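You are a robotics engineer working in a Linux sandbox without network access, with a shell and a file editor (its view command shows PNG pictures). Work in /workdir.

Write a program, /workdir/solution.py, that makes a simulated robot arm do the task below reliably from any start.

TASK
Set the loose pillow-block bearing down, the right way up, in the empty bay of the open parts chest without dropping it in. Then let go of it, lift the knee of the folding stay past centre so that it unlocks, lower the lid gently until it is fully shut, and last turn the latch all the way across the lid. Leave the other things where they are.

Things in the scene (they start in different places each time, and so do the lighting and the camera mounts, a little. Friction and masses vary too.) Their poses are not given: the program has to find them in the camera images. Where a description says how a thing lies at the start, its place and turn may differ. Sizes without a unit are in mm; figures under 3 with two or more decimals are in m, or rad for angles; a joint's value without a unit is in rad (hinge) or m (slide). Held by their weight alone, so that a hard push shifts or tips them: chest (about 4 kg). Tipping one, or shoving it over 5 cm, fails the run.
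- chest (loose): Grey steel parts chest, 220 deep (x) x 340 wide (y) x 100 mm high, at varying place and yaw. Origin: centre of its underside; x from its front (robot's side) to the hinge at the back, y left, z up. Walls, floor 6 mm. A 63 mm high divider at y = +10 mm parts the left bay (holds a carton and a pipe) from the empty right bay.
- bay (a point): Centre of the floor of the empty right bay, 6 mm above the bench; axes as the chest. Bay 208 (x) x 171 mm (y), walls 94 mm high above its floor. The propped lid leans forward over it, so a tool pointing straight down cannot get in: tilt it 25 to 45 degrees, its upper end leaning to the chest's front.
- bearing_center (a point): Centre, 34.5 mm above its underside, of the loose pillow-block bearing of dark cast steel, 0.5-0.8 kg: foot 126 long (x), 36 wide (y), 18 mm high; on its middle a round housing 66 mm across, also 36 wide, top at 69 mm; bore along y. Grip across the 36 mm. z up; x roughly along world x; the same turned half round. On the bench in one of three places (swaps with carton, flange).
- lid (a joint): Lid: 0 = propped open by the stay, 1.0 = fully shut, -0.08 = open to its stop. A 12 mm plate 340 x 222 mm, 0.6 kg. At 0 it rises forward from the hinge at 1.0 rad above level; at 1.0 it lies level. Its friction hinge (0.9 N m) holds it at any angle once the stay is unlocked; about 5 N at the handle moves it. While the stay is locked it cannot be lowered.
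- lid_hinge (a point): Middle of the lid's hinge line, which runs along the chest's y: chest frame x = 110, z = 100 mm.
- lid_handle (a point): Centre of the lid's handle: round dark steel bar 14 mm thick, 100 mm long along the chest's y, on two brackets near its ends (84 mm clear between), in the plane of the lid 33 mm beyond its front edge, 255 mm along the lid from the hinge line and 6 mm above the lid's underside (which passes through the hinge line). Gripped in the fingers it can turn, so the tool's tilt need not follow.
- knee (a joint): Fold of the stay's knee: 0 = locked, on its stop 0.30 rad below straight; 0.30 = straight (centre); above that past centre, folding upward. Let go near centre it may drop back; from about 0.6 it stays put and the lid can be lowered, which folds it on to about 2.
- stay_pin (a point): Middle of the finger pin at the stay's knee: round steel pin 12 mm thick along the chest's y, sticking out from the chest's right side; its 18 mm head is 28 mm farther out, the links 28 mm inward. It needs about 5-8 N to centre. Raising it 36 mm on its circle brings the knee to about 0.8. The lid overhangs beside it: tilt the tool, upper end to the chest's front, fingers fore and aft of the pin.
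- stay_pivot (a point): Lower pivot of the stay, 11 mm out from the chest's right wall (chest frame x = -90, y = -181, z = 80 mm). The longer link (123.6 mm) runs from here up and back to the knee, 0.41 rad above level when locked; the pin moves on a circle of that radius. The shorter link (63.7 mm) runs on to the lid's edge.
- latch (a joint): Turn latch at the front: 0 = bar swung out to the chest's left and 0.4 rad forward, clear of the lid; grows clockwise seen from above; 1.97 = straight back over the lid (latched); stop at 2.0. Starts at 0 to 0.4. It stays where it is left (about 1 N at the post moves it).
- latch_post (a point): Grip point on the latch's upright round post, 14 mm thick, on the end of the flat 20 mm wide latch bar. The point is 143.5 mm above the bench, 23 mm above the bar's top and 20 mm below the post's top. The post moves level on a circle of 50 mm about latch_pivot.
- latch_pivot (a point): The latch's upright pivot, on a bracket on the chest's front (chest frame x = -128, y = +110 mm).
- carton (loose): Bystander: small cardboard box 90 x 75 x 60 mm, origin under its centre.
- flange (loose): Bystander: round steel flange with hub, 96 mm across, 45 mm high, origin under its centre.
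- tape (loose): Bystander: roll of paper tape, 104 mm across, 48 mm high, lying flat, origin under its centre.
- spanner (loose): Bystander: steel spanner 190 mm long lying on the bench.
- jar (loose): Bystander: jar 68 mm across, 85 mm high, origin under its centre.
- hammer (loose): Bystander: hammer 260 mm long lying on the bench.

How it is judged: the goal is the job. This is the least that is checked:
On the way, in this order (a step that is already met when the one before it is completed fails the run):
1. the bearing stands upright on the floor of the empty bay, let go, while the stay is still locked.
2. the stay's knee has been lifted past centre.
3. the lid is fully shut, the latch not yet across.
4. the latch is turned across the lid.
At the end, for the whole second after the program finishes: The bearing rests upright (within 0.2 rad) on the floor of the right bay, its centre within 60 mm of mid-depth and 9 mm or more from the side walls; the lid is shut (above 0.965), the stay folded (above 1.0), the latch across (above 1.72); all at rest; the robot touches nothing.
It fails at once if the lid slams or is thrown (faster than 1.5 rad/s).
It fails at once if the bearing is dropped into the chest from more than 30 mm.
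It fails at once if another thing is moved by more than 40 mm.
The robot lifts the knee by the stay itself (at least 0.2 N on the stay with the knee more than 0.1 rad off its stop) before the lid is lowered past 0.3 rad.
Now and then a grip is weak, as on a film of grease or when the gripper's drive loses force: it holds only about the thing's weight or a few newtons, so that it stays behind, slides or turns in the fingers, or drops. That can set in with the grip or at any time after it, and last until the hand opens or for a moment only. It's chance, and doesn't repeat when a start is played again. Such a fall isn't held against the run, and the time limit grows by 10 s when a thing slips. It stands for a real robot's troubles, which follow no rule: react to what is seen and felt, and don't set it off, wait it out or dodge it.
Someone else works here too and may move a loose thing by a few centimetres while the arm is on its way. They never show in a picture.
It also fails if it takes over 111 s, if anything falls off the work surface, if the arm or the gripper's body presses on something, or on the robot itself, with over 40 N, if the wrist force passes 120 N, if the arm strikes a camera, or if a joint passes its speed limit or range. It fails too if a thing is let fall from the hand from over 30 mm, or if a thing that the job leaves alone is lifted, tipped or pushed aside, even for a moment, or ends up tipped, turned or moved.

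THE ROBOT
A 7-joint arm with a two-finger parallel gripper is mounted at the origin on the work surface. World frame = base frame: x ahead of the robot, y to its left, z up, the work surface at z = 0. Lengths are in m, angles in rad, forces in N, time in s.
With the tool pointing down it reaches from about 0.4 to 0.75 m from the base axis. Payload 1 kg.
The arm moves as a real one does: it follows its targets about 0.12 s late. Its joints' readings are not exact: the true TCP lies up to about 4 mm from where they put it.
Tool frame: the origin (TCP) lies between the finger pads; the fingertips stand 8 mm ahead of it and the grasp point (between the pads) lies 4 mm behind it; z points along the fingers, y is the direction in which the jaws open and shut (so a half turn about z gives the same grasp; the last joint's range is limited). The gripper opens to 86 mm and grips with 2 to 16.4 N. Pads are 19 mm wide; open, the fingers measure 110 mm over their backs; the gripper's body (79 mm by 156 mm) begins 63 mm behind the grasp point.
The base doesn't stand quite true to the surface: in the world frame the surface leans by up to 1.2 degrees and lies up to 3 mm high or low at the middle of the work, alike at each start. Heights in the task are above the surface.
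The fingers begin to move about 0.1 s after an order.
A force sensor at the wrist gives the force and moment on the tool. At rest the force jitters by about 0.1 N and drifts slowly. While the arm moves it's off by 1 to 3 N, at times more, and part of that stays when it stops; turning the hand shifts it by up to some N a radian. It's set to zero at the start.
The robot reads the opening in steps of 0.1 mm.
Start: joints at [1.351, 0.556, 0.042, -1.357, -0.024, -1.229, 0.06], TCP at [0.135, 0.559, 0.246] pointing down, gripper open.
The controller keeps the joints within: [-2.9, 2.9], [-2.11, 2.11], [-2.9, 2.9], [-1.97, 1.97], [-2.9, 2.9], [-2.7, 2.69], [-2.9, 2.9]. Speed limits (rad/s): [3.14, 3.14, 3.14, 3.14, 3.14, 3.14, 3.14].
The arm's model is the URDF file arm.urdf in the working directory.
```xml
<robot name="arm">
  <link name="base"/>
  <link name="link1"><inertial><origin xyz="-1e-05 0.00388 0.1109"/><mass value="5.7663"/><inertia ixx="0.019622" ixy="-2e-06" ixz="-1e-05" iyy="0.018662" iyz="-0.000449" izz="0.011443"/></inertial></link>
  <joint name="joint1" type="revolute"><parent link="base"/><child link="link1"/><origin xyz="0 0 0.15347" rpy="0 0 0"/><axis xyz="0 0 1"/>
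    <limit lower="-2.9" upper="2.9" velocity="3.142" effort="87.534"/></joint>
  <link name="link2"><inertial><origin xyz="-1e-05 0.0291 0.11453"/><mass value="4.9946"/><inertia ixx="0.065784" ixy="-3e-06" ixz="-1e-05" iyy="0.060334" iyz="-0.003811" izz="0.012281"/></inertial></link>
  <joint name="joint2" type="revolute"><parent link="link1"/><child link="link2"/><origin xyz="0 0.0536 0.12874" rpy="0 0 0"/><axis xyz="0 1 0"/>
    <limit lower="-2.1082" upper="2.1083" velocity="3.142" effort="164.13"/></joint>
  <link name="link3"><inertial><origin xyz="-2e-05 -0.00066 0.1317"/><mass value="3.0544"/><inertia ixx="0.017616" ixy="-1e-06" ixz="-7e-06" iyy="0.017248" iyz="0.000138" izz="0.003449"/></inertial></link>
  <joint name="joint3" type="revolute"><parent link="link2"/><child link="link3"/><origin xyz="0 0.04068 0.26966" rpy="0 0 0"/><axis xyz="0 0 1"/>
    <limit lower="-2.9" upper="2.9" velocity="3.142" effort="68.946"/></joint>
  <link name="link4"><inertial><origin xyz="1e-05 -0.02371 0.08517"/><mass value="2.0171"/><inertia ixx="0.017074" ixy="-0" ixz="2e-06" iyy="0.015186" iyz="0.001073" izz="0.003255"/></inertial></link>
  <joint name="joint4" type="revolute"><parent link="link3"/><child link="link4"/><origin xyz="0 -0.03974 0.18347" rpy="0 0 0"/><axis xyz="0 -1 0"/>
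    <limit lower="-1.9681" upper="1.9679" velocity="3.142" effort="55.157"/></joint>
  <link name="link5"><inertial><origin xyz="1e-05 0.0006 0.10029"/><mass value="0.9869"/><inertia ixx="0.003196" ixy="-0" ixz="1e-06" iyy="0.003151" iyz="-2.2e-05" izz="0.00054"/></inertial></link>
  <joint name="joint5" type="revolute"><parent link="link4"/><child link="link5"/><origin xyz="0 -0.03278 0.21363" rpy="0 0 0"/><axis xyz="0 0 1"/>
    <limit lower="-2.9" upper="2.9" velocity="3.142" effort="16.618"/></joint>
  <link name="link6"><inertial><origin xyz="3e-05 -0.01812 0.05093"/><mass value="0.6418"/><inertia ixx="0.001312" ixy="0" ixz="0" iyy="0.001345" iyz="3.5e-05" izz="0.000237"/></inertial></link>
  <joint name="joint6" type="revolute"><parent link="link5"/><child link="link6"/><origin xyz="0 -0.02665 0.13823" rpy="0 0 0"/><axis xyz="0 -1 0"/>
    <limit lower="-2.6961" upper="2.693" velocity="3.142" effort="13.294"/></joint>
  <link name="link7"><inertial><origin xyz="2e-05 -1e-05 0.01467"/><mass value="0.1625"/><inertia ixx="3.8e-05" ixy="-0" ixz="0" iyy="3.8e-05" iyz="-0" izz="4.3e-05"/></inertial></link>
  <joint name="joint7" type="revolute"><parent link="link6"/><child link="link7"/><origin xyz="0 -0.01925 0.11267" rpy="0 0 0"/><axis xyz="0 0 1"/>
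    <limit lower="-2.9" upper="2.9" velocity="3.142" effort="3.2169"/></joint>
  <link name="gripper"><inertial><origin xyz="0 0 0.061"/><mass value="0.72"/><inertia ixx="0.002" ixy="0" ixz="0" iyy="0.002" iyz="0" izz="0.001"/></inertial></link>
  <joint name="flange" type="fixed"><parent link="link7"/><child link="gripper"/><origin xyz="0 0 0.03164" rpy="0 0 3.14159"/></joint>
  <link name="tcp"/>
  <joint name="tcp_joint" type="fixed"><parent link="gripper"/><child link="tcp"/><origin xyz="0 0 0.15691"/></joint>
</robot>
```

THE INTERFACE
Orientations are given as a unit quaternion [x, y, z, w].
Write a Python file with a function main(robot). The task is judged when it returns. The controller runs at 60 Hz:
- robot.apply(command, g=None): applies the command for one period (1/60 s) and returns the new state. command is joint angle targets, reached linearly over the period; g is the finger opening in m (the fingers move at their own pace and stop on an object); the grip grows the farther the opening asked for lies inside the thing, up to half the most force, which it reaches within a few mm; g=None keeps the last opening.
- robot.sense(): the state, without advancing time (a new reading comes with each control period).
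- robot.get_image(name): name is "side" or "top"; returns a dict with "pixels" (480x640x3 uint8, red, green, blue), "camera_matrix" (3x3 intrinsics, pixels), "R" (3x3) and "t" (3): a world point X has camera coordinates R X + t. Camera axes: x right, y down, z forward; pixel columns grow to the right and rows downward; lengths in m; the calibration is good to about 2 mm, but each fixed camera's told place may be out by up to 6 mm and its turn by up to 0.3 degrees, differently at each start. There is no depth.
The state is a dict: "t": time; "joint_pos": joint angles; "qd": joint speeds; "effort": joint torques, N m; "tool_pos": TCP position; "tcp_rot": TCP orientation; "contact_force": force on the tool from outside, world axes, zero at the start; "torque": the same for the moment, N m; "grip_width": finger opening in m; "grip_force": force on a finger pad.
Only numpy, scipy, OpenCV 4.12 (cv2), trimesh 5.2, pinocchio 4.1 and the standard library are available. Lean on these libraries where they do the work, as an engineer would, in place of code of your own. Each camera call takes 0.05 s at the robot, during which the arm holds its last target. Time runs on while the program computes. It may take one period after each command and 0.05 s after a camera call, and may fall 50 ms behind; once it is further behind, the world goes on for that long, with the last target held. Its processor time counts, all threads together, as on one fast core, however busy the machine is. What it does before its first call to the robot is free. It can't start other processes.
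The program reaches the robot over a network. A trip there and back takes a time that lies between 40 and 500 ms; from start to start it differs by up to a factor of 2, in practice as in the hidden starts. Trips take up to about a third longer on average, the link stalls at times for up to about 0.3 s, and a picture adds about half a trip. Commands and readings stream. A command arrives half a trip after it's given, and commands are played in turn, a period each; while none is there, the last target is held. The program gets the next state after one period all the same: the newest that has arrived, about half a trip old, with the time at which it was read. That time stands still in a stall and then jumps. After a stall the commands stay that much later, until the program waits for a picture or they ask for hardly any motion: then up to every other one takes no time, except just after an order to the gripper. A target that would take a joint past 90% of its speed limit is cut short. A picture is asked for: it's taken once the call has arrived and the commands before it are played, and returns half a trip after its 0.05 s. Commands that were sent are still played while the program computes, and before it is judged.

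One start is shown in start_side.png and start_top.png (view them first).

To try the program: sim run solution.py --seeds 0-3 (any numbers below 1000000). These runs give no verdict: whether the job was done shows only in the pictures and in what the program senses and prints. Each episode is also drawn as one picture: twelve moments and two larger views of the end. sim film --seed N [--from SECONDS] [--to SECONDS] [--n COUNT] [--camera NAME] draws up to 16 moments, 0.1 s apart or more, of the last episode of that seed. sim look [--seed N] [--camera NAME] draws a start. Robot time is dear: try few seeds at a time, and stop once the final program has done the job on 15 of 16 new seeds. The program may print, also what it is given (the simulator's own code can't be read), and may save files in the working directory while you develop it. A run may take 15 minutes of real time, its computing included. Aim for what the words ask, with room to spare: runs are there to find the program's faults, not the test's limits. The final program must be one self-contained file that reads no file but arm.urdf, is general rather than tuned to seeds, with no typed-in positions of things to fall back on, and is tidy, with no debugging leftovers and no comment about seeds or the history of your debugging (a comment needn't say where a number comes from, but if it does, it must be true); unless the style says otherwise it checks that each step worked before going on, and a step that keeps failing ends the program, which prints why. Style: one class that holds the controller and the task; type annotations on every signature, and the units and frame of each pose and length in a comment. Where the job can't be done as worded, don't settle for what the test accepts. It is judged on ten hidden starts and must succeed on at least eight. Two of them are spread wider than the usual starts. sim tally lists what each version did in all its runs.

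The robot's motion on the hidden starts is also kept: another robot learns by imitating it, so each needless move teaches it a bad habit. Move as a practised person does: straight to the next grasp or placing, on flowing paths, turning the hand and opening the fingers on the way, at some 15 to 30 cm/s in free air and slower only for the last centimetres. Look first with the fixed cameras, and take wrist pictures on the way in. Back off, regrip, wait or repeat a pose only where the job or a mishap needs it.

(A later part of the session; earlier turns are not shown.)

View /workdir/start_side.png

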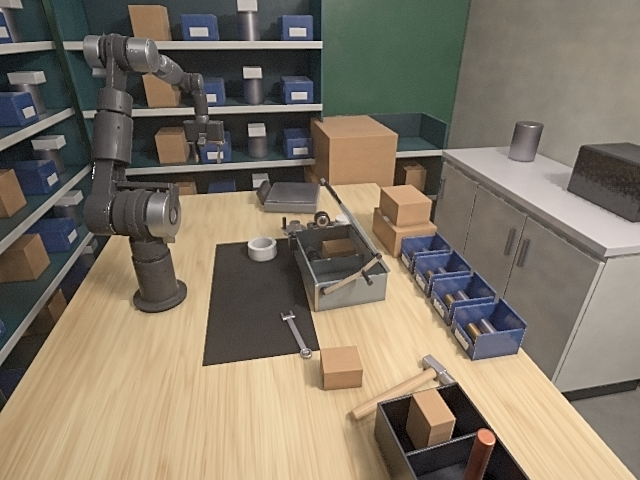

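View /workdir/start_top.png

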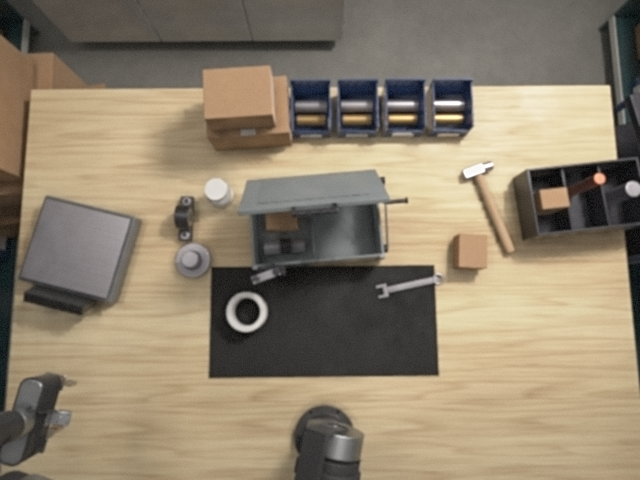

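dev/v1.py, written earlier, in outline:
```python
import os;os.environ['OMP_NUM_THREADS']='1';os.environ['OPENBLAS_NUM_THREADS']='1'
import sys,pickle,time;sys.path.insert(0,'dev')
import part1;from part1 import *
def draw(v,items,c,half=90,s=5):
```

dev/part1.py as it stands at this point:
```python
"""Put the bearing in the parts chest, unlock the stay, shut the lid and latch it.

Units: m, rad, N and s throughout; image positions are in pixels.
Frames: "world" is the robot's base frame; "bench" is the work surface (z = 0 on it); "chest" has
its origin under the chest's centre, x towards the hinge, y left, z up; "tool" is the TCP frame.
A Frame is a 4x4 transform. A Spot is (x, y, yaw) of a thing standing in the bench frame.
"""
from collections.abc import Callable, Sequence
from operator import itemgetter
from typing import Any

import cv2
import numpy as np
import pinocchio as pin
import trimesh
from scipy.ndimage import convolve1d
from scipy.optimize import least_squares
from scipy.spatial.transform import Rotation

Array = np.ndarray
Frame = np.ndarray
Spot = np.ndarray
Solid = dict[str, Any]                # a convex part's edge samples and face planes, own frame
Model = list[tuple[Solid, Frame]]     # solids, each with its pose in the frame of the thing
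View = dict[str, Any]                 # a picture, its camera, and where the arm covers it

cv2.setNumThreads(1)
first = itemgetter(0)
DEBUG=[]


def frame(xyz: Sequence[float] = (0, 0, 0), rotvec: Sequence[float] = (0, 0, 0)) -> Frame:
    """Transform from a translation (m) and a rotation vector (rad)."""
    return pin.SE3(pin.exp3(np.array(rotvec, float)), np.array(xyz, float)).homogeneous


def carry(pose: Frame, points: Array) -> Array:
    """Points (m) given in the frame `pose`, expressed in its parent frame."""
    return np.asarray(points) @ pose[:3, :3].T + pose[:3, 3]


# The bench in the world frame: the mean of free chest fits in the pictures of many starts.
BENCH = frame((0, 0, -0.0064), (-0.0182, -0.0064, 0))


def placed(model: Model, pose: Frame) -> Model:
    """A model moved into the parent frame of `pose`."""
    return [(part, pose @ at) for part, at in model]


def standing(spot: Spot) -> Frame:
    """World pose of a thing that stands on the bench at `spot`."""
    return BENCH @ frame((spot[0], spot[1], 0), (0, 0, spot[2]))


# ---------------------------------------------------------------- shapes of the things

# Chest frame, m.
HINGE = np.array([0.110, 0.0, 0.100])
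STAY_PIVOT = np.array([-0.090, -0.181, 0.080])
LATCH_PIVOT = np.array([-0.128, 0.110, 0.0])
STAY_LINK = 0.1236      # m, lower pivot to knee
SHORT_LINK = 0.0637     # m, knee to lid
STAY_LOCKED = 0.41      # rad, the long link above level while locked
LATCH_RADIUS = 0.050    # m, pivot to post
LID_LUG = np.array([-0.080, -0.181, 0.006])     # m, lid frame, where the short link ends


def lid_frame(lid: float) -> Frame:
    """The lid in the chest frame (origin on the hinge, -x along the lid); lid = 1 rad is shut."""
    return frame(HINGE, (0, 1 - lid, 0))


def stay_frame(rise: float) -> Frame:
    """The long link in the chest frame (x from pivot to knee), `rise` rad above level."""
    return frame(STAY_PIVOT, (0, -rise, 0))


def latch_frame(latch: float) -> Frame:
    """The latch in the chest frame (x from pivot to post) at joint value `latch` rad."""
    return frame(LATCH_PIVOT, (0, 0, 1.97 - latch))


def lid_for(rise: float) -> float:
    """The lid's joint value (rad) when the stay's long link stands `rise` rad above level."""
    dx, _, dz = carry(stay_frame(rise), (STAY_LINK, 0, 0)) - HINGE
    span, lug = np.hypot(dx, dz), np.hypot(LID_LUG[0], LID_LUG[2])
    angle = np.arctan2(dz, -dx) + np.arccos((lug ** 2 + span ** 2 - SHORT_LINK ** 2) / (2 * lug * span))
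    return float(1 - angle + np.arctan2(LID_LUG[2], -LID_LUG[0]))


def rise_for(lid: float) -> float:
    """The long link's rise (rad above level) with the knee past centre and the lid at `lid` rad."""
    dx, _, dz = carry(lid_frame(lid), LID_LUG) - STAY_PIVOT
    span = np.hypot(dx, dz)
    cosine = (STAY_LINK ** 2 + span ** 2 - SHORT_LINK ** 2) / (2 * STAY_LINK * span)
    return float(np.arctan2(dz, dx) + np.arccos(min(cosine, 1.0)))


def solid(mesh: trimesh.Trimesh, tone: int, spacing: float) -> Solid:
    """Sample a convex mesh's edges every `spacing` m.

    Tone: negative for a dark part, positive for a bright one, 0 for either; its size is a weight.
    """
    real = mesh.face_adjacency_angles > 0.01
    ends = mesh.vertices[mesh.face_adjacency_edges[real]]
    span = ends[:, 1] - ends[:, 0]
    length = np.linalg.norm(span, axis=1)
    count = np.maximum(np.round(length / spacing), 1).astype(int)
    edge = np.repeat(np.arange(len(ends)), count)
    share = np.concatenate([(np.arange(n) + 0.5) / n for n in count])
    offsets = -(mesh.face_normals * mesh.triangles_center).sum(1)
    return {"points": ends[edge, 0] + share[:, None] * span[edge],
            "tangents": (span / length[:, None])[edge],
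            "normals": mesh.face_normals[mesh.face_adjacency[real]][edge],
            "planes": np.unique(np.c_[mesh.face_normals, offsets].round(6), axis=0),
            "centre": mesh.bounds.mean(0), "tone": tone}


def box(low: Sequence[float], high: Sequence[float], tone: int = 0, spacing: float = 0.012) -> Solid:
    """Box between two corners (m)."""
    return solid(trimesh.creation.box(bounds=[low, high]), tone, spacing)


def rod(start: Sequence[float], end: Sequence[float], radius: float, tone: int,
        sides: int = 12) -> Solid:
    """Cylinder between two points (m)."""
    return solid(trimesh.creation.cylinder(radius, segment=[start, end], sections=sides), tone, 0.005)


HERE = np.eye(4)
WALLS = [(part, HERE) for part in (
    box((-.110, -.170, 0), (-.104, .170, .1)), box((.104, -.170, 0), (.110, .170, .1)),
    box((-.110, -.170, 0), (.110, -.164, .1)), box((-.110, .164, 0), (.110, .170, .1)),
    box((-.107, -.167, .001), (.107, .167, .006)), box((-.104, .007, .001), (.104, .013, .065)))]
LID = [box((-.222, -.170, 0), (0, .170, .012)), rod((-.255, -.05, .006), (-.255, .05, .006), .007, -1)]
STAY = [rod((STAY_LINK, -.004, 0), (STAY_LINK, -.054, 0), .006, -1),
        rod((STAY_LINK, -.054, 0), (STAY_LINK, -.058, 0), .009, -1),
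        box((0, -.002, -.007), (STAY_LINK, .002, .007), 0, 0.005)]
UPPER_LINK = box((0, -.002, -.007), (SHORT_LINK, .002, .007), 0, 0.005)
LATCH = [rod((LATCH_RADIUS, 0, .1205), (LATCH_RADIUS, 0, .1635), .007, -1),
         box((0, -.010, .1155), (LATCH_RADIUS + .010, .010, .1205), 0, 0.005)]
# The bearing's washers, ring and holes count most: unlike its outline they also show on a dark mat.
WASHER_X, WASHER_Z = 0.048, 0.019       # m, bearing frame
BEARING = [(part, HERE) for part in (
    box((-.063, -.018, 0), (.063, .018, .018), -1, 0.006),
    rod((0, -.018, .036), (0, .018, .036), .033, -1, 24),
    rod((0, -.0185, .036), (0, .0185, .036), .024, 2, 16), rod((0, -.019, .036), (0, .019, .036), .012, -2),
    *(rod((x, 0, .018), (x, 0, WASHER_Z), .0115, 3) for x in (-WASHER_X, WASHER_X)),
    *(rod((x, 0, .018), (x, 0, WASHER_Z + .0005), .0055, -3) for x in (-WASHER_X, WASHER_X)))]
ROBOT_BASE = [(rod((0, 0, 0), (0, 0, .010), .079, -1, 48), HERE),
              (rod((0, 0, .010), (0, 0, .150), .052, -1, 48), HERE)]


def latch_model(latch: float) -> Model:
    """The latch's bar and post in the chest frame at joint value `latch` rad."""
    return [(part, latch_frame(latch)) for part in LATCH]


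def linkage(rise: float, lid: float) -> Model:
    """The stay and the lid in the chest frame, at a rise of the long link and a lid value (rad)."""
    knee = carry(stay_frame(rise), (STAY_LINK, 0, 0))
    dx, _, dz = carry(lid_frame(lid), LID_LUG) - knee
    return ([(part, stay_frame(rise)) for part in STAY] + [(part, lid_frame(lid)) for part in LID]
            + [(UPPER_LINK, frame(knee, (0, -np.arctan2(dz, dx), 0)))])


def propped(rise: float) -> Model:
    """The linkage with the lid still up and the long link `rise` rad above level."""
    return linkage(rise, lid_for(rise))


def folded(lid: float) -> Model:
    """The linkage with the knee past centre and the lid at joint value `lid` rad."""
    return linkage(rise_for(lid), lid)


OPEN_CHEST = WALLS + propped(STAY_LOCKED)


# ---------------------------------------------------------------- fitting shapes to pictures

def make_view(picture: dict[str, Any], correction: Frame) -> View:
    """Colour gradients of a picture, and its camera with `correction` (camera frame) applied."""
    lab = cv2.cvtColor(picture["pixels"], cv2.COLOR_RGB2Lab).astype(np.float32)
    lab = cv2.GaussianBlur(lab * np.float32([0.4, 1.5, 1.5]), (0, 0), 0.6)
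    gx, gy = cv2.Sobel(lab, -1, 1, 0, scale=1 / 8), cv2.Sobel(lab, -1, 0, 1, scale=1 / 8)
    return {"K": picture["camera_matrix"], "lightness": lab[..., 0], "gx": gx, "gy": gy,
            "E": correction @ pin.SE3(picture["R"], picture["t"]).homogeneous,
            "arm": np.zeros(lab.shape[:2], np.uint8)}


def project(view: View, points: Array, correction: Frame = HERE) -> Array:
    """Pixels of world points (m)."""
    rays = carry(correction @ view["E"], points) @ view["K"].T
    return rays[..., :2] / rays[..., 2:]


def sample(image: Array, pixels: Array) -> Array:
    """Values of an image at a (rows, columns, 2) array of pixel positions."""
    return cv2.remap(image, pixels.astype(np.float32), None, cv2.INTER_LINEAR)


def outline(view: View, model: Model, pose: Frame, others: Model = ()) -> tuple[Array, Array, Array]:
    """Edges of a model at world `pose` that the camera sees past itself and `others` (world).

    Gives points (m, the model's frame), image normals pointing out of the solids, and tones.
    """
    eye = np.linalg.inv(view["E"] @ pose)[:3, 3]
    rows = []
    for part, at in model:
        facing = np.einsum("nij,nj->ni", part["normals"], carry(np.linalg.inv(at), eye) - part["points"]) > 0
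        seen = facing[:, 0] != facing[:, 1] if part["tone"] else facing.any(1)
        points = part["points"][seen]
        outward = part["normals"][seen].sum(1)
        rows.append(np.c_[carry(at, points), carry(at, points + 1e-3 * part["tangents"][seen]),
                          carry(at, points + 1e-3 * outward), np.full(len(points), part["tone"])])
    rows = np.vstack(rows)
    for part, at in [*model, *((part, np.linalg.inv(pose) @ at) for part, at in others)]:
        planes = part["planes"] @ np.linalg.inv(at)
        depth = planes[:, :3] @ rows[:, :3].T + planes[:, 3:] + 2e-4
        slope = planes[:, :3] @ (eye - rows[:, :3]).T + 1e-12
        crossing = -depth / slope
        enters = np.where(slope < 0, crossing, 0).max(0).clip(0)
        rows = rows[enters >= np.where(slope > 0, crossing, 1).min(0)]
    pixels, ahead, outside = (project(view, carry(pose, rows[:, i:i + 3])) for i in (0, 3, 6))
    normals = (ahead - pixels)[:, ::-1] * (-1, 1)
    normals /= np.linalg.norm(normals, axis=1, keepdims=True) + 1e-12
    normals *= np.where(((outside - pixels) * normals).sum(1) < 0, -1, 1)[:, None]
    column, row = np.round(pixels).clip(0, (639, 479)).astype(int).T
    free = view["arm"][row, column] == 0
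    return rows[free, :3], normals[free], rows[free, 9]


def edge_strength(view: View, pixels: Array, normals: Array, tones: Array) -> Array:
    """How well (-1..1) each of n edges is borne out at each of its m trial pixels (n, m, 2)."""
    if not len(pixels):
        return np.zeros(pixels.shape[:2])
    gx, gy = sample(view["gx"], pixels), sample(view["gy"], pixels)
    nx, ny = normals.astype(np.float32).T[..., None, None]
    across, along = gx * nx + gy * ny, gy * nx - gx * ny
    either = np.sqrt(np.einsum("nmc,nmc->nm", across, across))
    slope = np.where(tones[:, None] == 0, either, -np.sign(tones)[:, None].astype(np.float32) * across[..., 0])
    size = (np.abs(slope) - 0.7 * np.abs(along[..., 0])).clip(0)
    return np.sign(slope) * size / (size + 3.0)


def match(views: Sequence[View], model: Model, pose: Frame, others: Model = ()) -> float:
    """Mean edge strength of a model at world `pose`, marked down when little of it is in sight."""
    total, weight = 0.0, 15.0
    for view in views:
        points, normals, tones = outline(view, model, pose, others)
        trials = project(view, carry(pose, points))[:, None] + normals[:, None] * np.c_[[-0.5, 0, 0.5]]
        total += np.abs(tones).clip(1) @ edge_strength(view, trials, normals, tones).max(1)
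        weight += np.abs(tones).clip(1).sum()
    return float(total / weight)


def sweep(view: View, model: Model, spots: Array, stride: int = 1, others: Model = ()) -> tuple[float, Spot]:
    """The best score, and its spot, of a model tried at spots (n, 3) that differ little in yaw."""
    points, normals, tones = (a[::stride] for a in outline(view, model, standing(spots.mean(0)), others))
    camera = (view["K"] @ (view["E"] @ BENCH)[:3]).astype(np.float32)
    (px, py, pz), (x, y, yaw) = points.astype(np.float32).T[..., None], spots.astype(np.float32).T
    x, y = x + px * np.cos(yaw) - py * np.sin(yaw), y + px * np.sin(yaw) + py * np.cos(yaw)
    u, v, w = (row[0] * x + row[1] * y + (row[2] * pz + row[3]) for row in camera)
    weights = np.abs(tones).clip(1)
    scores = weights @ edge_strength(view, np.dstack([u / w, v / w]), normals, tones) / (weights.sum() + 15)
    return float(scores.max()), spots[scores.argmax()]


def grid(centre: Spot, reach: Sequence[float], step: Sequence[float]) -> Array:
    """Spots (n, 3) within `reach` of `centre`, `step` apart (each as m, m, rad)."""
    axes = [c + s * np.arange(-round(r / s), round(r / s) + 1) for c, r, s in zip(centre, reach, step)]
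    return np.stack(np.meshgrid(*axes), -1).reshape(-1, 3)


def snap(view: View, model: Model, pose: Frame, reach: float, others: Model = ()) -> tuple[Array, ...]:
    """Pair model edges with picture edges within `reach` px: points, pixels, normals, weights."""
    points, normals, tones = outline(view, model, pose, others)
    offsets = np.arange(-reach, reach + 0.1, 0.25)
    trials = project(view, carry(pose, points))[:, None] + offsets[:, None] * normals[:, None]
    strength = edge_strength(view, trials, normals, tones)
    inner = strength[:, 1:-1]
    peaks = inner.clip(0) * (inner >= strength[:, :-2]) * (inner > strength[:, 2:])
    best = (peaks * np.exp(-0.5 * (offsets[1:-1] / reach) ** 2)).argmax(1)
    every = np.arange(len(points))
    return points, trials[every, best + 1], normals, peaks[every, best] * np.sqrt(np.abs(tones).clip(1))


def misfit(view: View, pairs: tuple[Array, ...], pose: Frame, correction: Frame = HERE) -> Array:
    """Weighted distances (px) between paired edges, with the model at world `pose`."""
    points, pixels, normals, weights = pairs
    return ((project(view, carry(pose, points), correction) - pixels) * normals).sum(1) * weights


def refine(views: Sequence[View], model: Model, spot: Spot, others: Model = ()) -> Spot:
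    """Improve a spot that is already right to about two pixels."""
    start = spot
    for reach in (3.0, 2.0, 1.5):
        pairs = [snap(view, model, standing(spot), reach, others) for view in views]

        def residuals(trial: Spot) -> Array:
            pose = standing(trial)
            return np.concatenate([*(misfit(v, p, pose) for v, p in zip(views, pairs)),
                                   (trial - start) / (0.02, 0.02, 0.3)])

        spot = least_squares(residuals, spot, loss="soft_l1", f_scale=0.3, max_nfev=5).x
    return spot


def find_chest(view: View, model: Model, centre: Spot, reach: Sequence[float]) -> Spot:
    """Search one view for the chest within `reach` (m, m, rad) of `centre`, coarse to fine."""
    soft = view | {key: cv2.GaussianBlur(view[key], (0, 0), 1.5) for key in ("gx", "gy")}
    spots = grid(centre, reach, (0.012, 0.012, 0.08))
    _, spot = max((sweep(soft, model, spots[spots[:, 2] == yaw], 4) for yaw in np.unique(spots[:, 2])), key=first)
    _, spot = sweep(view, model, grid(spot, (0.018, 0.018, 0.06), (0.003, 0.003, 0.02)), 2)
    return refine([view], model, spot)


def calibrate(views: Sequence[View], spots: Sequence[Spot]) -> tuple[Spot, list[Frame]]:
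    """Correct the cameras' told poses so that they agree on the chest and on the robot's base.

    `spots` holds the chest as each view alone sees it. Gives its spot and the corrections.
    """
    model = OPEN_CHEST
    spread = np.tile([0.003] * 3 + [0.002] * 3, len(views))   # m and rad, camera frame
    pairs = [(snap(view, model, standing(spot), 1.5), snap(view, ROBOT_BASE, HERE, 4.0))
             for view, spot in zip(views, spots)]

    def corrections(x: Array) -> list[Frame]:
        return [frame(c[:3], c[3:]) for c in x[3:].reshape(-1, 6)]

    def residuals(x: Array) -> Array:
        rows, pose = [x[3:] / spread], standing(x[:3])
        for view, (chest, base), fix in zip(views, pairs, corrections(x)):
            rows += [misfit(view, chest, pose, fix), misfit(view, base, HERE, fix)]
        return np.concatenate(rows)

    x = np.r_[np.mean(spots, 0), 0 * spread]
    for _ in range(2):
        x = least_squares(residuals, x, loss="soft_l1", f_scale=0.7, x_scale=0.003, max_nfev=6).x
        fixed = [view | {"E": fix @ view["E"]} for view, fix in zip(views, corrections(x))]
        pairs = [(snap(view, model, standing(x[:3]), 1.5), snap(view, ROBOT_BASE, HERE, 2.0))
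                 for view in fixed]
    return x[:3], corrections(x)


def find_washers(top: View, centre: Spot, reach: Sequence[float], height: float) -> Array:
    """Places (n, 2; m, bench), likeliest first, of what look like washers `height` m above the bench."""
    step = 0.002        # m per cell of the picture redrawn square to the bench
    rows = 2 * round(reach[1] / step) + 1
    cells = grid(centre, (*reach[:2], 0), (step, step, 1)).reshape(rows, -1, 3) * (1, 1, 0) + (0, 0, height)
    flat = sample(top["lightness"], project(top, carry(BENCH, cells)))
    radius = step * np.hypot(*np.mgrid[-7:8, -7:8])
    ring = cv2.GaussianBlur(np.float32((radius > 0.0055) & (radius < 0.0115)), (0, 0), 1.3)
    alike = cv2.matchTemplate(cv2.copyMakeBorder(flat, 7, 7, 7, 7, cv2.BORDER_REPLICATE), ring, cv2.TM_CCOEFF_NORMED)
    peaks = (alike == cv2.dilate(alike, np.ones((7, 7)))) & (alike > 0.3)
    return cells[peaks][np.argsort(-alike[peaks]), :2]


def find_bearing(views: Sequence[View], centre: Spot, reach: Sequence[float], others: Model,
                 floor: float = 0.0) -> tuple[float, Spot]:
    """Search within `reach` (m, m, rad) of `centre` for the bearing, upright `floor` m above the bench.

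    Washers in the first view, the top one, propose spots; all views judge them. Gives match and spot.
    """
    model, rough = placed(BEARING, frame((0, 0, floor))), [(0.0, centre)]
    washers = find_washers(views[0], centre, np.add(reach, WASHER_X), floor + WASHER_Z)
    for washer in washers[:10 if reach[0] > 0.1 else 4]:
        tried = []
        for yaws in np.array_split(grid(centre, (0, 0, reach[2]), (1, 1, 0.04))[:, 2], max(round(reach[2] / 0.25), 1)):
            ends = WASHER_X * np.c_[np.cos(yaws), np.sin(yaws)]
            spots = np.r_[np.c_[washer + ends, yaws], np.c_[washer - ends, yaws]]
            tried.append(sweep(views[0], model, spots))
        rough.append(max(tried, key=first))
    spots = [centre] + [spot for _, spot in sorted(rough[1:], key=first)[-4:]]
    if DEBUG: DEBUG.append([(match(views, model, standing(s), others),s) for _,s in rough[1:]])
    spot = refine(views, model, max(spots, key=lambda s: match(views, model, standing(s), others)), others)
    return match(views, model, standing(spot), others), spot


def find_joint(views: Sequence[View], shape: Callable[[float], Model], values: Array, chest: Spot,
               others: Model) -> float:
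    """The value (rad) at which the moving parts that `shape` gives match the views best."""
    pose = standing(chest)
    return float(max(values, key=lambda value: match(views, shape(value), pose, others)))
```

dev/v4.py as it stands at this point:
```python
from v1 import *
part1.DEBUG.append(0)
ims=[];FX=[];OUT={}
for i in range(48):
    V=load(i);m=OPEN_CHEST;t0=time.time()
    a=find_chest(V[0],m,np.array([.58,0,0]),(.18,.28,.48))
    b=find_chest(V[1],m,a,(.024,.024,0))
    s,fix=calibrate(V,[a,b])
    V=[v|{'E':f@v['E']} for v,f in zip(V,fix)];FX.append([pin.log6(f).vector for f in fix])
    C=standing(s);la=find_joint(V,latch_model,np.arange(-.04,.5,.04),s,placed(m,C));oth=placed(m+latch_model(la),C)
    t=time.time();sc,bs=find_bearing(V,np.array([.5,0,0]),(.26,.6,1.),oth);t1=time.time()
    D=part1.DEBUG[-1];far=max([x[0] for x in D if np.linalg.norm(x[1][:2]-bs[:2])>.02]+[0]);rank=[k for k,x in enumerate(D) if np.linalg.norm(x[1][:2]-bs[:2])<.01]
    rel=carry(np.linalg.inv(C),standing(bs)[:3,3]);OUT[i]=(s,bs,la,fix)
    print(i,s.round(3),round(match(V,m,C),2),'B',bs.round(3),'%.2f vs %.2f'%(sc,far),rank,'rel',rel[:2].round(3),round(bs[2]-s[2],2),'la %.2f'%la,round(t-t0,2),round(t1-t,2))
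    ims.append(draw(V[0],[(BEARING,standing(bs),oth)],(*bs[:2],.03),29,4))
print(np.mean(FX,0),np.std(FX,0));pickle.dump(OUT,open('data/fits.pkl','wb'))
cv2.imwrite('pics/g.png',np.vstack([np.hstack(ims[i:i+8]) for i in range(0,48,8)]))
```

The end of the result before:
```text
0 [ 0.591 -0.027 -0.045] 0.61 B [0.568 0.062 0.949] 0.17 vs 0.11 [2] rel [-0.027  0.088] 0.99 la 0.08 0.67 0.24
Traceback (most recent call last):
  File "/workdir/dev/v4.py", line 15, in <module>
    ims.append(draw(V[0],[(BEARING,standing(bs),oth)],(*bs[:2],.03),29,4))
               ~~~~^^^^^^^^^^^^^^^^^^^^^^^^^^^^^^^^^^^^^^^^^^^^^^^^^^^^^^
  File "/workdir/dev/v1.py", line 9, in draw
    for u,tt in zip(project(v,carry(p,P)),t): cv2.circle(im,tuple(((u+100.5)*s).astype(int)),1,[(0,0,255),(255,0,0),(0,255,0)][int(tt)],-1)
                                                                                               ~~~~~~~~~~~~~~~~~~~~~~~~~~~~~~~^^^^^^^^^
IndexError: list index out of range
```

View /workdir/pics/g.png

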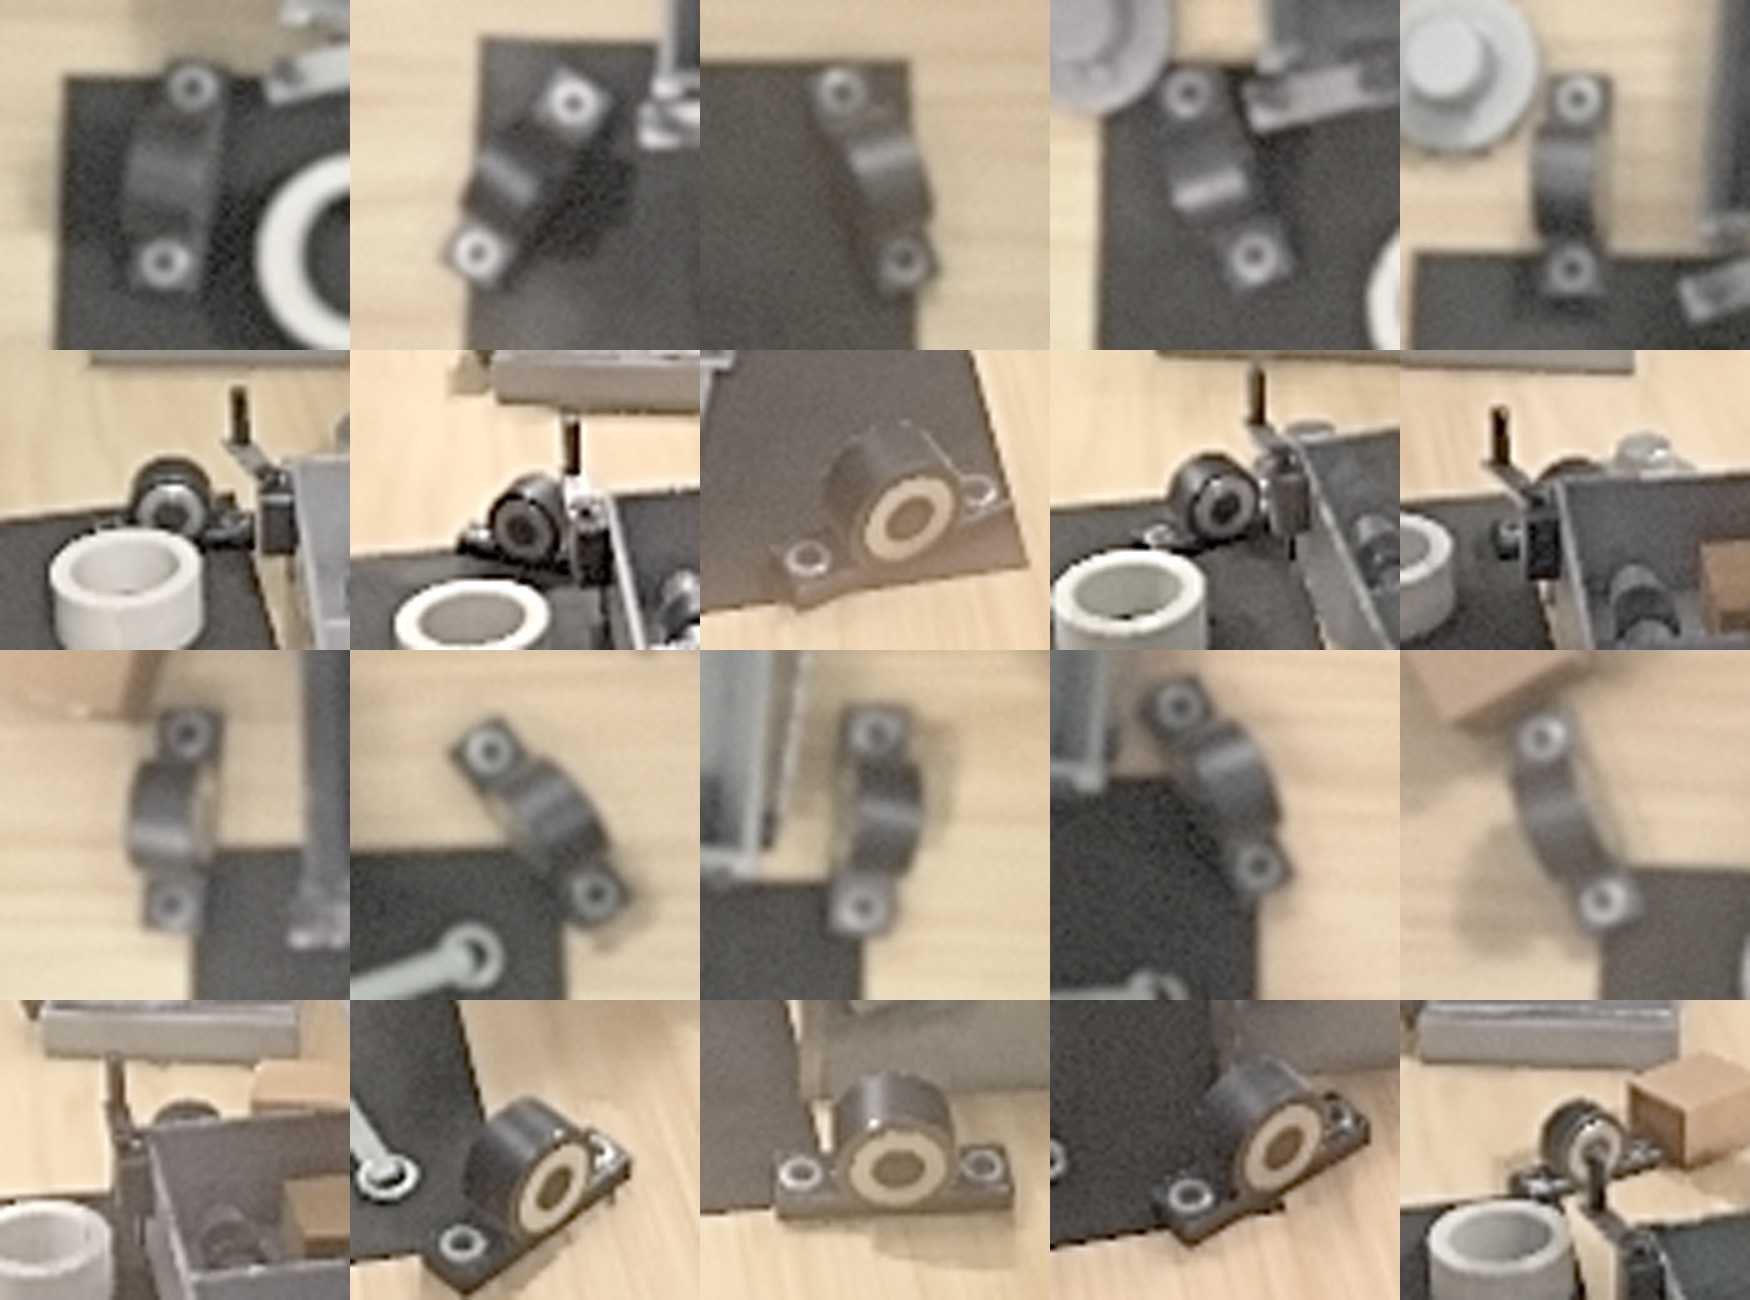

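```bash
cd /workdir; sed -i 's/\[int(tt)\]/[int(np.sign(tt))]/' dev/v1.py dev/t3.py; python - <<'E'
p=open('dev/part1.py').read()
a=p.index('    radius = step * np.hypot');b=p.index('def find_bearing')
p=p[:a]+'''    ring = np.uint8(np.abs(step * np.hypot(*np.mgrid[-5:6, -5:6]) - 0.008) < 0.0007)
    depth = cv2.erode(flat, ring) / (flat + 1)      # the ring's dimmest point against the hole
    peaks = (depth == cv2.dilate(depth, np.ones((7, 7)))) & (depth > 1.0)
    return cells[peaks][np.argsort(-depth[peaks]), :2]


'''+p[b:]
open('dev/part1.py','w').write(p)
E
python dev/v4.py
```

```text
0 [ 0.591 -0.027 -0.045] 0.61 B [ 0.537  0.458 -0.032] 0.48 vs 0.20 [3, 4] rel [-0.076  0.482] 0.01 la 0.08 0.51 0.23
1 [ 0.589 -0.009  0.135] 0.6 B [ 0.511  0.364 -0.3  ] 0.47 vs 0.15 [2, 4] rel [-0.027  0.38 ] -0.44 la 0.28 0.51 0.2
2 [ 0.59  -0.095 -0.126] 0.59 B [ 0.543  0.43  -0.359] 0.54 vs 0.11 [1, 3] rel [-0.112  0.516] -0.23 la 0.32 0.35 0.15
3 [ 0.548 -0.038  0.02 ] 0.59 B [ 0.525 -0.323  0.042] 0.55 vs 0.15 [2, 7] rel [-0.029 -0.284] 0.02 la 0.36 0.31 0.15
4 [ 0.611 -0.038 -0.13 ] 0.61 B [ 0.494  0.389 -0.439] 0.45 vs 0.11 [1, 7] rel [-0.171  0.409] -0.31 la 0.24 0.47 0.15
5 [ 0.582  0.134 -0.07 ] 0.61 B [ 0.49   0.47  -0.198] 0.47 vs 0.16 [4, 7] rel [-0.115  0.329] -0.13 la 0.16 0.53 0.24
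6 [ 0.553 -0.129 -0.044] 0.61 B [0.581 0.353 0.415] 0.47 vs 0.18 [3, 4] rel [0.007 0.482] 0.46 la 0.36 0.35 0.25
7 [ 0.561 -0.044 -0.085] 0.57 B [ 0.442 -0.281  0.461] 0.42 vs 0.12 [2, 3] rel [-0.098 -0.246] 0.55 la 0.28 0.62 0.24
8 [ 0.511  0.002 -0.138] 0.58 B [ 0.508  0.297 -0.357] 0.45 vs 0.14 [3, 4] rel [-0.044  0.292] -0.22 la 0.36 0.55 0.24
9 [ 0.589  0.062 -0.085] 0.6 B [ 0.523 -0.331 -0.183] 0.58 vs 0.16 [5, 6] rel [-0.032 -0.398] -0.1 la 0.04 0.57 0.26
10 [ 0.608 -0.052 -0.108] 0.59 B [ 0.382 -0.208 -0.051] 0.12 vs 0.09 [0] rel [-0.208 -0.179] 0.06 la 0.08 0.57 0.22
11 [ 0.597 -0.049 -0.14 ] 0.6 B [ 0.448 -0.275  0.049] 0.46 vs 0.12 [1, 5] rel [-0.116 -0.244] 0.19 la 0.16 0.68 0.19
12 [ 0.567 -0.006 -0.097] 0.61 B [0.418 0.191 1.051] 0.20 vs 0.16 [3] rel [-0.168  0.182] 1.15 la 0.08 0.51 0.16
13 [ 0.528  0.059 -0.076] 0.6 B [ 0.413  0.405 -0.282] 0.54 vs 0.16 [3, 6] rel [-0.141  0.336] -0.21 la 0.20 0.67 0.29
14 [ 0.57  -0.02   0.109] 0.56 B [ 0.483  0.293 -0.141] 0.43 vs 0.17 [4] rel [-0.053  0.321] -0.25 la 0.36 0.5 0.28
15 [ 0.598  0.043 -0.141] 0.6 B [ 0.511  0.326 -0.153] 0.40 vs 0.18 [2] rel [-0.127  0.267] -0.01 la 0.12 0.61 0.33
16 [ 0.604  0.05  -0.043] 0.6 B [ 0.456  0.3   -0.165] 0.42 vs 0.13 [6, 8] rel [-0.159  0.243] -0.12 la 0.32 0.39 0.24
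17 [ 0.554 -0.028 -0.042] 0.57 B [ 0.338 -0.349  0.279] 0.55 vs 0.11 [1, 2] rel [-0.202 -0.33 ] 0.32 la 0.08 0.41 0.25
18 [0.576 0.068 0.065] 0.6 B [ 0.452 -0.344  0.348] 0.53 vs 0.13 [2, 5] rel [-0.15  -0.403] 0.28 la 0.28 0.48 0.16
19 [ 0.605  0.045 -0.132] 0.6 B [0.344 0.418 0.249] 0.46 vs 0.16 [7, 8] rel [-0.308  0.336] 0.38 la 0.32 0.6 0.28
20 [ 0.575 -0.088  0.008] 0.59 B [0.565 0.312 0.501] 0.48 vs 0.15 [2, 6] rel [-0.007  0.4  ] 0.49 la 0.24 0.62 0.27
21 [ 0.566  0.105 -0.118] 0.56 B [ 0.518 -0.358 -0.286] 0.56 vs 0.12 [3] rel [ 0.007 -0.465] -0.17 la 0.28 0.6 0.18
22 [0.565 0.057 0.044] 0.56 B [ 0.536 -0.251  0.235] 0.52 vs 0.11 [7] rel [-0.043 -0.307] 0.19 la 0.04 0.38 0.23
23 [ 0.578  0.064 -0.12 ] 0.6 B [ 0.366 -0.44  -0.488] 0.57 vs 0.10 [8] rel [-0.151 -0.526] -0.37 la 0.32 0.4 0.31
24 [0.528 0.025 0.001] 0.59 B [ 0.371  0.277 -0.528] 0.40 vs 0.13 [1, 2] rel [-0.157  0.252] -0.53 la 0.36 0.6 0.28
25 [ 0.598 -0.087 -0.045] 0.59 B [0.422 0.4   0.572] 0.48 vs 0.15 [4] rel [-0.198  0.479] 0.62 la 0.32 0.64 0.26
26 [ 0.568 -0.052 -0.066] 0.62 B [ 0.466  0.344 -0.493] 0.45 vs 0.10 [5, 6] rel [-0.128  0.388] -0.43 la 0.20 0.62 0.26
27 [ 0.557 -0.036 -0.056] 0.59 B [0.485 0.216 0.025] 0.42 vs 0.19 [3, 5] rel [-0.086  0.247] 0.08 la 0.00 0.61 0.28
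28 [ 0.541  0.127 -0.134] 0.6 B [ 0.573 -0.343  0.527] 0.59 vs 0.12 [2] rel [ 0.095 -0.462] 0.66 la 0.12 0.6 0.27
29 [ 0.521 -0.007 -0.066] 0.56 B [ 0.505 -0.413  0.229] 0.56 vs 0.13 [2] rel [ 0.01  -0.406] 0.3 la 0.32 0.56 0.31
30 [ 0.59  -0.036 -0.027] 0.62 B [ 0.397 -0.391  0.092] 0.66 vs 0.17 [1, 2] rel [-0.184 -0.361] 0.12 la 0.28 0.54 0.17
31 [ 0.559 -0.024 -0.009] 0.62 B [ 0.431 -0.396 -0.651] 0.57 vs 0.13 [7, 8] rel [-0.124 -0.373] -0.64 la 0.24 0.72 0.28
32 [ 0.541  0.005 -0.056] 0.58 B [0.593 0.317 0.035] 0.52 vs 0.16 [3, 7] rel [0.035 0.315] 0.09 la 0.36 0.61 0.27
33 [ 0.571 -0.072 -0.076] 0.59 B [ 0.48  -0.308 -0.081] 0.48 vs 0.17 [5] rel [-0.073 -0.243] -0.0 la 0.24 0.59 0.29
34 [ 0.544 -0.005  0.045] 0.6 B [0.412 0.442 0.81 ] 0.37 vs 0.18 [2, 3, 4] rel [-0.111  0.452] 0.77 la 0.16 0.63 0.25
35 [ 0.594 -0.094  0.132] 0.6 B [0.37  0.394 0.234] 0.45 vs 0.15 [2, 5] rel [-0.158  0.513] 0.1 la 0.16 0.49 0.2
36 [ 0.566  0.157 -0.024] 0.57 B [0.563 0.416 0.48 ] 0.45 vs 0.20 [7] rel [-0.01   0.259] 0.5 la 0.16 0.65 0.3
37 [0.573 0.015 0.106] 0.57 B [ 0.498 -0.408  0.153] 0.51 vs 0.14 [6, 8] rel [-0.12  -0.413] 0.05 la 0.00 0.5 0.26
38 [ 0.587 -0.145  0.038] 0.59 B [ 0.468  0.278 -0.029] 0.43 vs 0.13 [3, 9] rel [-0.103  0.428] -0.07 la 0.12 0.7 0.27
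39 [ 0.591 -0.044 -0.059] 0.58 B [ 0.518  0.437 -0.301] 0.49 vs 0.11 [9] rel [-0.1    0.476] -0.24 la 0.32 0.59 0.26
40 [ 0.533 -0.027 -0.137] 0.59 B [0.464 0.423 0.019] 0.50 vs 0.11 [0, 1] rel [-0.13   0.436] 0.16 la 0.16 0.61 0.3
41 [0.533 0.115 0.091] 0.56 B [ 0.383 -0.283  0.323] 0.38 vs 0.18 [4, 5] rel [-0.186 -0.383] 0.23 la 0.00 0.49 0.25
42 [ 0.596 -0.082  0.057] 0.59 B [0.473 0.322 0.409] 0.39 vs 0.11 [6] rel [-0.101  0.41 ] 0.35 la 0.12 0.63 0.26
43 [ 0.593 -0.037  0.103] 0.62 B [ 0.347  0.341 -0.353] 0.44 vs 0.16 [3] rel [-0.206  0.401] -0.46 la 0.20 0.53 0.22
44 [ 0.571 -0.052  0.135] 0.58 B [ 0.565 -0.387  0.151] 0.52 vs 0.16 [3, 5] rel [-0.05  -0.332] 0.02 la 0.16 0.54 0.15
45 [0.566 0.044 0.091] 0.57 B [0.385 0.238 0.398] 0.36 vs 0.19 [5] rel [-0.163  0.209] 0.31 la 0.32 0.47 0.2
46 [0.534 0.06  0.037] 0.57 B [ 0.462  0.31  -0.061] 0.34 vs 0.19 [0, 6] rel [-0.063  0.253] -0.1 la 0.40 0.64 0.24
47 [ 0.596  0.105 -0.075] 0.61 B [ 0.459 -0.296  0.596] 0.53 vs 0.15 [1, 3] rel [-0.107 -0.41 ] 0.67 la 0.32 0.44 0.25
[[-0.0003  0.0002 -0.0001  0.0003 -0.      0.0002]
 [-0.0009 -0.0012 -0.0009 -0.0005  0.0003 -0.0051]] [[0.002  0.0029 0.0022 0.0017 0.0014 0.0019]
 [0.0026 0.0026 0.0026 0.0013 0.0014 0.0026]]
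```

```bash
cd /workdir; cat > dev/v5.py <<'E'
from v1 import *
F=pickle.load(open('data/fits.pkl','rb'));F[10]=(F[10][0],np.array([.481,.372,.01]),*F[10][2:]);F[12]=(F[12][0],np.array([.39,.27,-.18]),*F[12][2:])
R={};X=[];B=[]
for i in range(48):
    V=load(i);s,bs,la,fix=F[i];top=V[0]|{'E':fix[0]@V[0]['E']};step=.002
    cells=grid((.5,0,0),(.31,.65,0),(step,step,1)).reshape(651,-1,3)*(1,1,0)+(0,0,.019)
    flat=sample(top['lightness'],project(top,carry(BENCH,cells)))
    rad=step*np.hypot(*np.mgrid[-8:9,-8:9]);k=lambda r,w=.0011:np.float32(abs(rad-r)<w)
    mean=lambda r:cv2.filter2D(flat,-1,k(r)/k(r).sum())
    lo=cv2.erode(flat,np.uint8(k(.008,.0007)));ring=mean(.008);out=mean(.014);hi=cv2.dilate(flat,np.uint8(k(.008,.0007)))
    W=[bs[:2]+g*.048*np.array([np.cos(bs[2]),np.sin(bs[2])]) for g in (1,-1)]
    for n,d in dict(a=np.minimum(lo-flat,ring-out),b=np.minimum(lo-flat,ring-out)/(ring+10),c=np.minimum(lo-flat,2*(ring-out))/(ring+10),d=(ring-flat).clip(0)*(ring-out).clip(0)/(hi-lo+5)**2,e=np.minimum(ring-flat,ring-out)/(hi-lo+5),f=(ring-flat+ring-out)/(hi-lo+8),g=(np.minimum(ring-flat,2*(ring-out))-.5*(hi-lo))).items():
        pk=(d==cv2.dilate(d,np.ones((7,7))))&(d>0);P=cells[pk][np.argsort(-d[pk]),:2]
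        R.setdefault(n,[]).append([int(np.r_[np.flatnonzero(np.linalg.norm(P-w,axis=1)<.007),99][0].clip(0,99)) for w in W])
    m=OPEN_CHEST;ps=lambda x:frame((x[0],x[1],x[3]),(x[4],x[5],0))@frame(rotvec=(0,0,x[2]));cs=lambda x,j:frame(x[6+6*j:9+6*j],x[9+6*j:12+6*j])
    pairs=[snap(v|{'E':f@v['E']},m,standing(s),1.5) for v,f in zip(V,fix)];x=np.r_[s,np.zeros(15)]
    for it in range(3):
        x=least_squares(lambda x:np.concatenate([misfit(V[j],pairs[j],ps(x),cs(x,j)) for j in (0,1)]+[x[6:]/np.tile([.003]*3+[.002]*3,2)]),x,loss='soft_l1',f_scale=.5,x_scale=.003).x
        pairs=[snap(V[j]|{'E':cs(x,j)@V[j]['E']},m,ps(x),1.5) for j in (0,1)]
    X.append(np.r_[x,standing(s)[:3,3]-ps(x)[:3,3]])
    pb=[snap(v|{'E':f@v['E']},ROBOT_BASE,HERE,2) for v,f in zip(V,fix)]
    B.append(least_squares(lambda x:np.concatenate([misfit(V[j],pb[j],frame(x[:3],(0,x[3],0))) for j in (0,1)]),np.zeros(4),loss='soft_l1',f_scale=.5).x)
for n,r in R.items(): r=np.array(r);print(n,sorted(r[:,0])[-8:],sorted(r.min(1))[-5:],sorted(r[:,1])[-5:])
X=np.array(X);print(X.mean(0),X.std(0),sep='\n');print(np.linalg.lstsq(np.c_[np.ones(48),X[:,:2]-(.57,0)],X[:,3])[0]);print(np.mean(B,0),np.std(B,0))
E
python dev/v5.py | sed 's/np.int64//g'
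```

```text
a [(1), (1), (1), (1), (2), (4), (99), (99)] [(0), (0), (1), (1), (99)] [(2), (6), (99), (99), (99)]
b [(1), (1), (1), (1), (1), (8), (99), (99)] [(0), (0), (0), (0), (99)] [(2), (8), (99), (99), (99)]
c [(1), (1), (1), (1), (2), (15), (99), (99)] [(0), (1), (1), (1), (99)] [(3), (25), (99), (99), (99)]
d [(1), (1), (1), (1), (1), (1), (5), (99)] [(0), (0), (0), (0), (99)] [(2), (2), (3), (4), (99)]
e [(1), (1), (1), (1), (1), (2), (8), (99)] [(0), (0), (0), (0), (99)] [(1), (2), (17), (37), (99)]
f [(4), (5), (5), (7), (12), (12), (17), (99)] [(3), (3), (3), (17), (99)] [(7), (8), (13), (20), (99)]
g [(1), (1), (1), (1), (1), (1), (9), (99)] [(0), (0), (0), (0), (99)] [(4), (10), (99), (99), (99)]
[ 0.5709 -0.0011 -0.0281 -0.0024 -0.0203 -0.01    0.0006 -0.0008  0.0002 -0.0008 -0.     -0.0008 -0.001  -0.      0.0003  0.0001  0.0008 -0.0008 -0.0008 -0.0005 -0.0004]
[0.0257 0.0703 0.0844 0.0028 0.0024 0.0037 0.0016 0.0015 0.0019 0.0019 0.0009 0.0016 0.0022 0.0024 0.0017 0.0013 0.0015 0.0016 0.0027 0.0028 0.0029]
[-0.0024  0.0145 -0.005 ]
[-0.0007  0.0005 -0.0033  0.0007] [0.0035 0.0037 0.0054 0.0087]
```

```bash
cd /workdir; cat > dev/v6.py <<'E'
from v1 import *
import glob,solution as S
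F=pickle.load(open('data/fits.pkl','rb'));Z=[]
for i in range(48):
    if i in(10,12):continue
    V=load(i);s,bs,la,fix=F[i];oth=placed(OPEN_CHEST,standing(s));Vc=[v|{'E':f@v['E']} for v,f in zip(V,fix)]
    pr=[]
    for v in Vc:
        b=refine([v],BEARING,bs,oth);pr.append(snap(v,BEARING,standing(b),1.5,oth))
    if len(pr[1][0])<120:continue
    z=lambda V:least_squares(lambda x:np.concatenate([misfit(v,p,standing(x[:3])@frame((0,0,x[3]))) for v,p in zip(V,pr)]),np.r_[bs,0],loss='soft_l1',f_scale=.5).x[3]
    Z.append((bs[0],bs[1],z(V),z(Vc)))
Z=np.array(Z)
for m in (Z[:,1]>0,Z[:,1]<0):print(m.sum(),Z[m].mean(0),Z[m].std(0))
for fn in sorted(glob.glob('runs/*.pkl')):
    log,ims,ev=pickle.load(open(fn,'rb'));k=[e[0] for e in ev if e[1][0]=='down'][0]
    while log[k+1][2]['grip_width']<.038:k+=1
    l=log[k];print(ev[0][1][3][:2],l[3][:3],l[2]['tool_pos']-S.tool_frame(l[3])[:3,3],l[2]['contact_force'])
E
cat dev/part1.py dev/part2.py > solution.py; PYTHONPATH=. python dev/v6.py
```

```text
Traceback (most recent call last):
  File "/workdir/dev/v6.py", line 1, in <module>
    from v1 import *
  File "/workdir/dev/v1.py", line 3, in <module>
    import part1;from part1 import *
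    ^^^^^^^^^^^^
  File "/workdir/dev/part1.py", line 12, in <module>
    import cv2
ModuleNotFoundError: No module named 'cv2'
```

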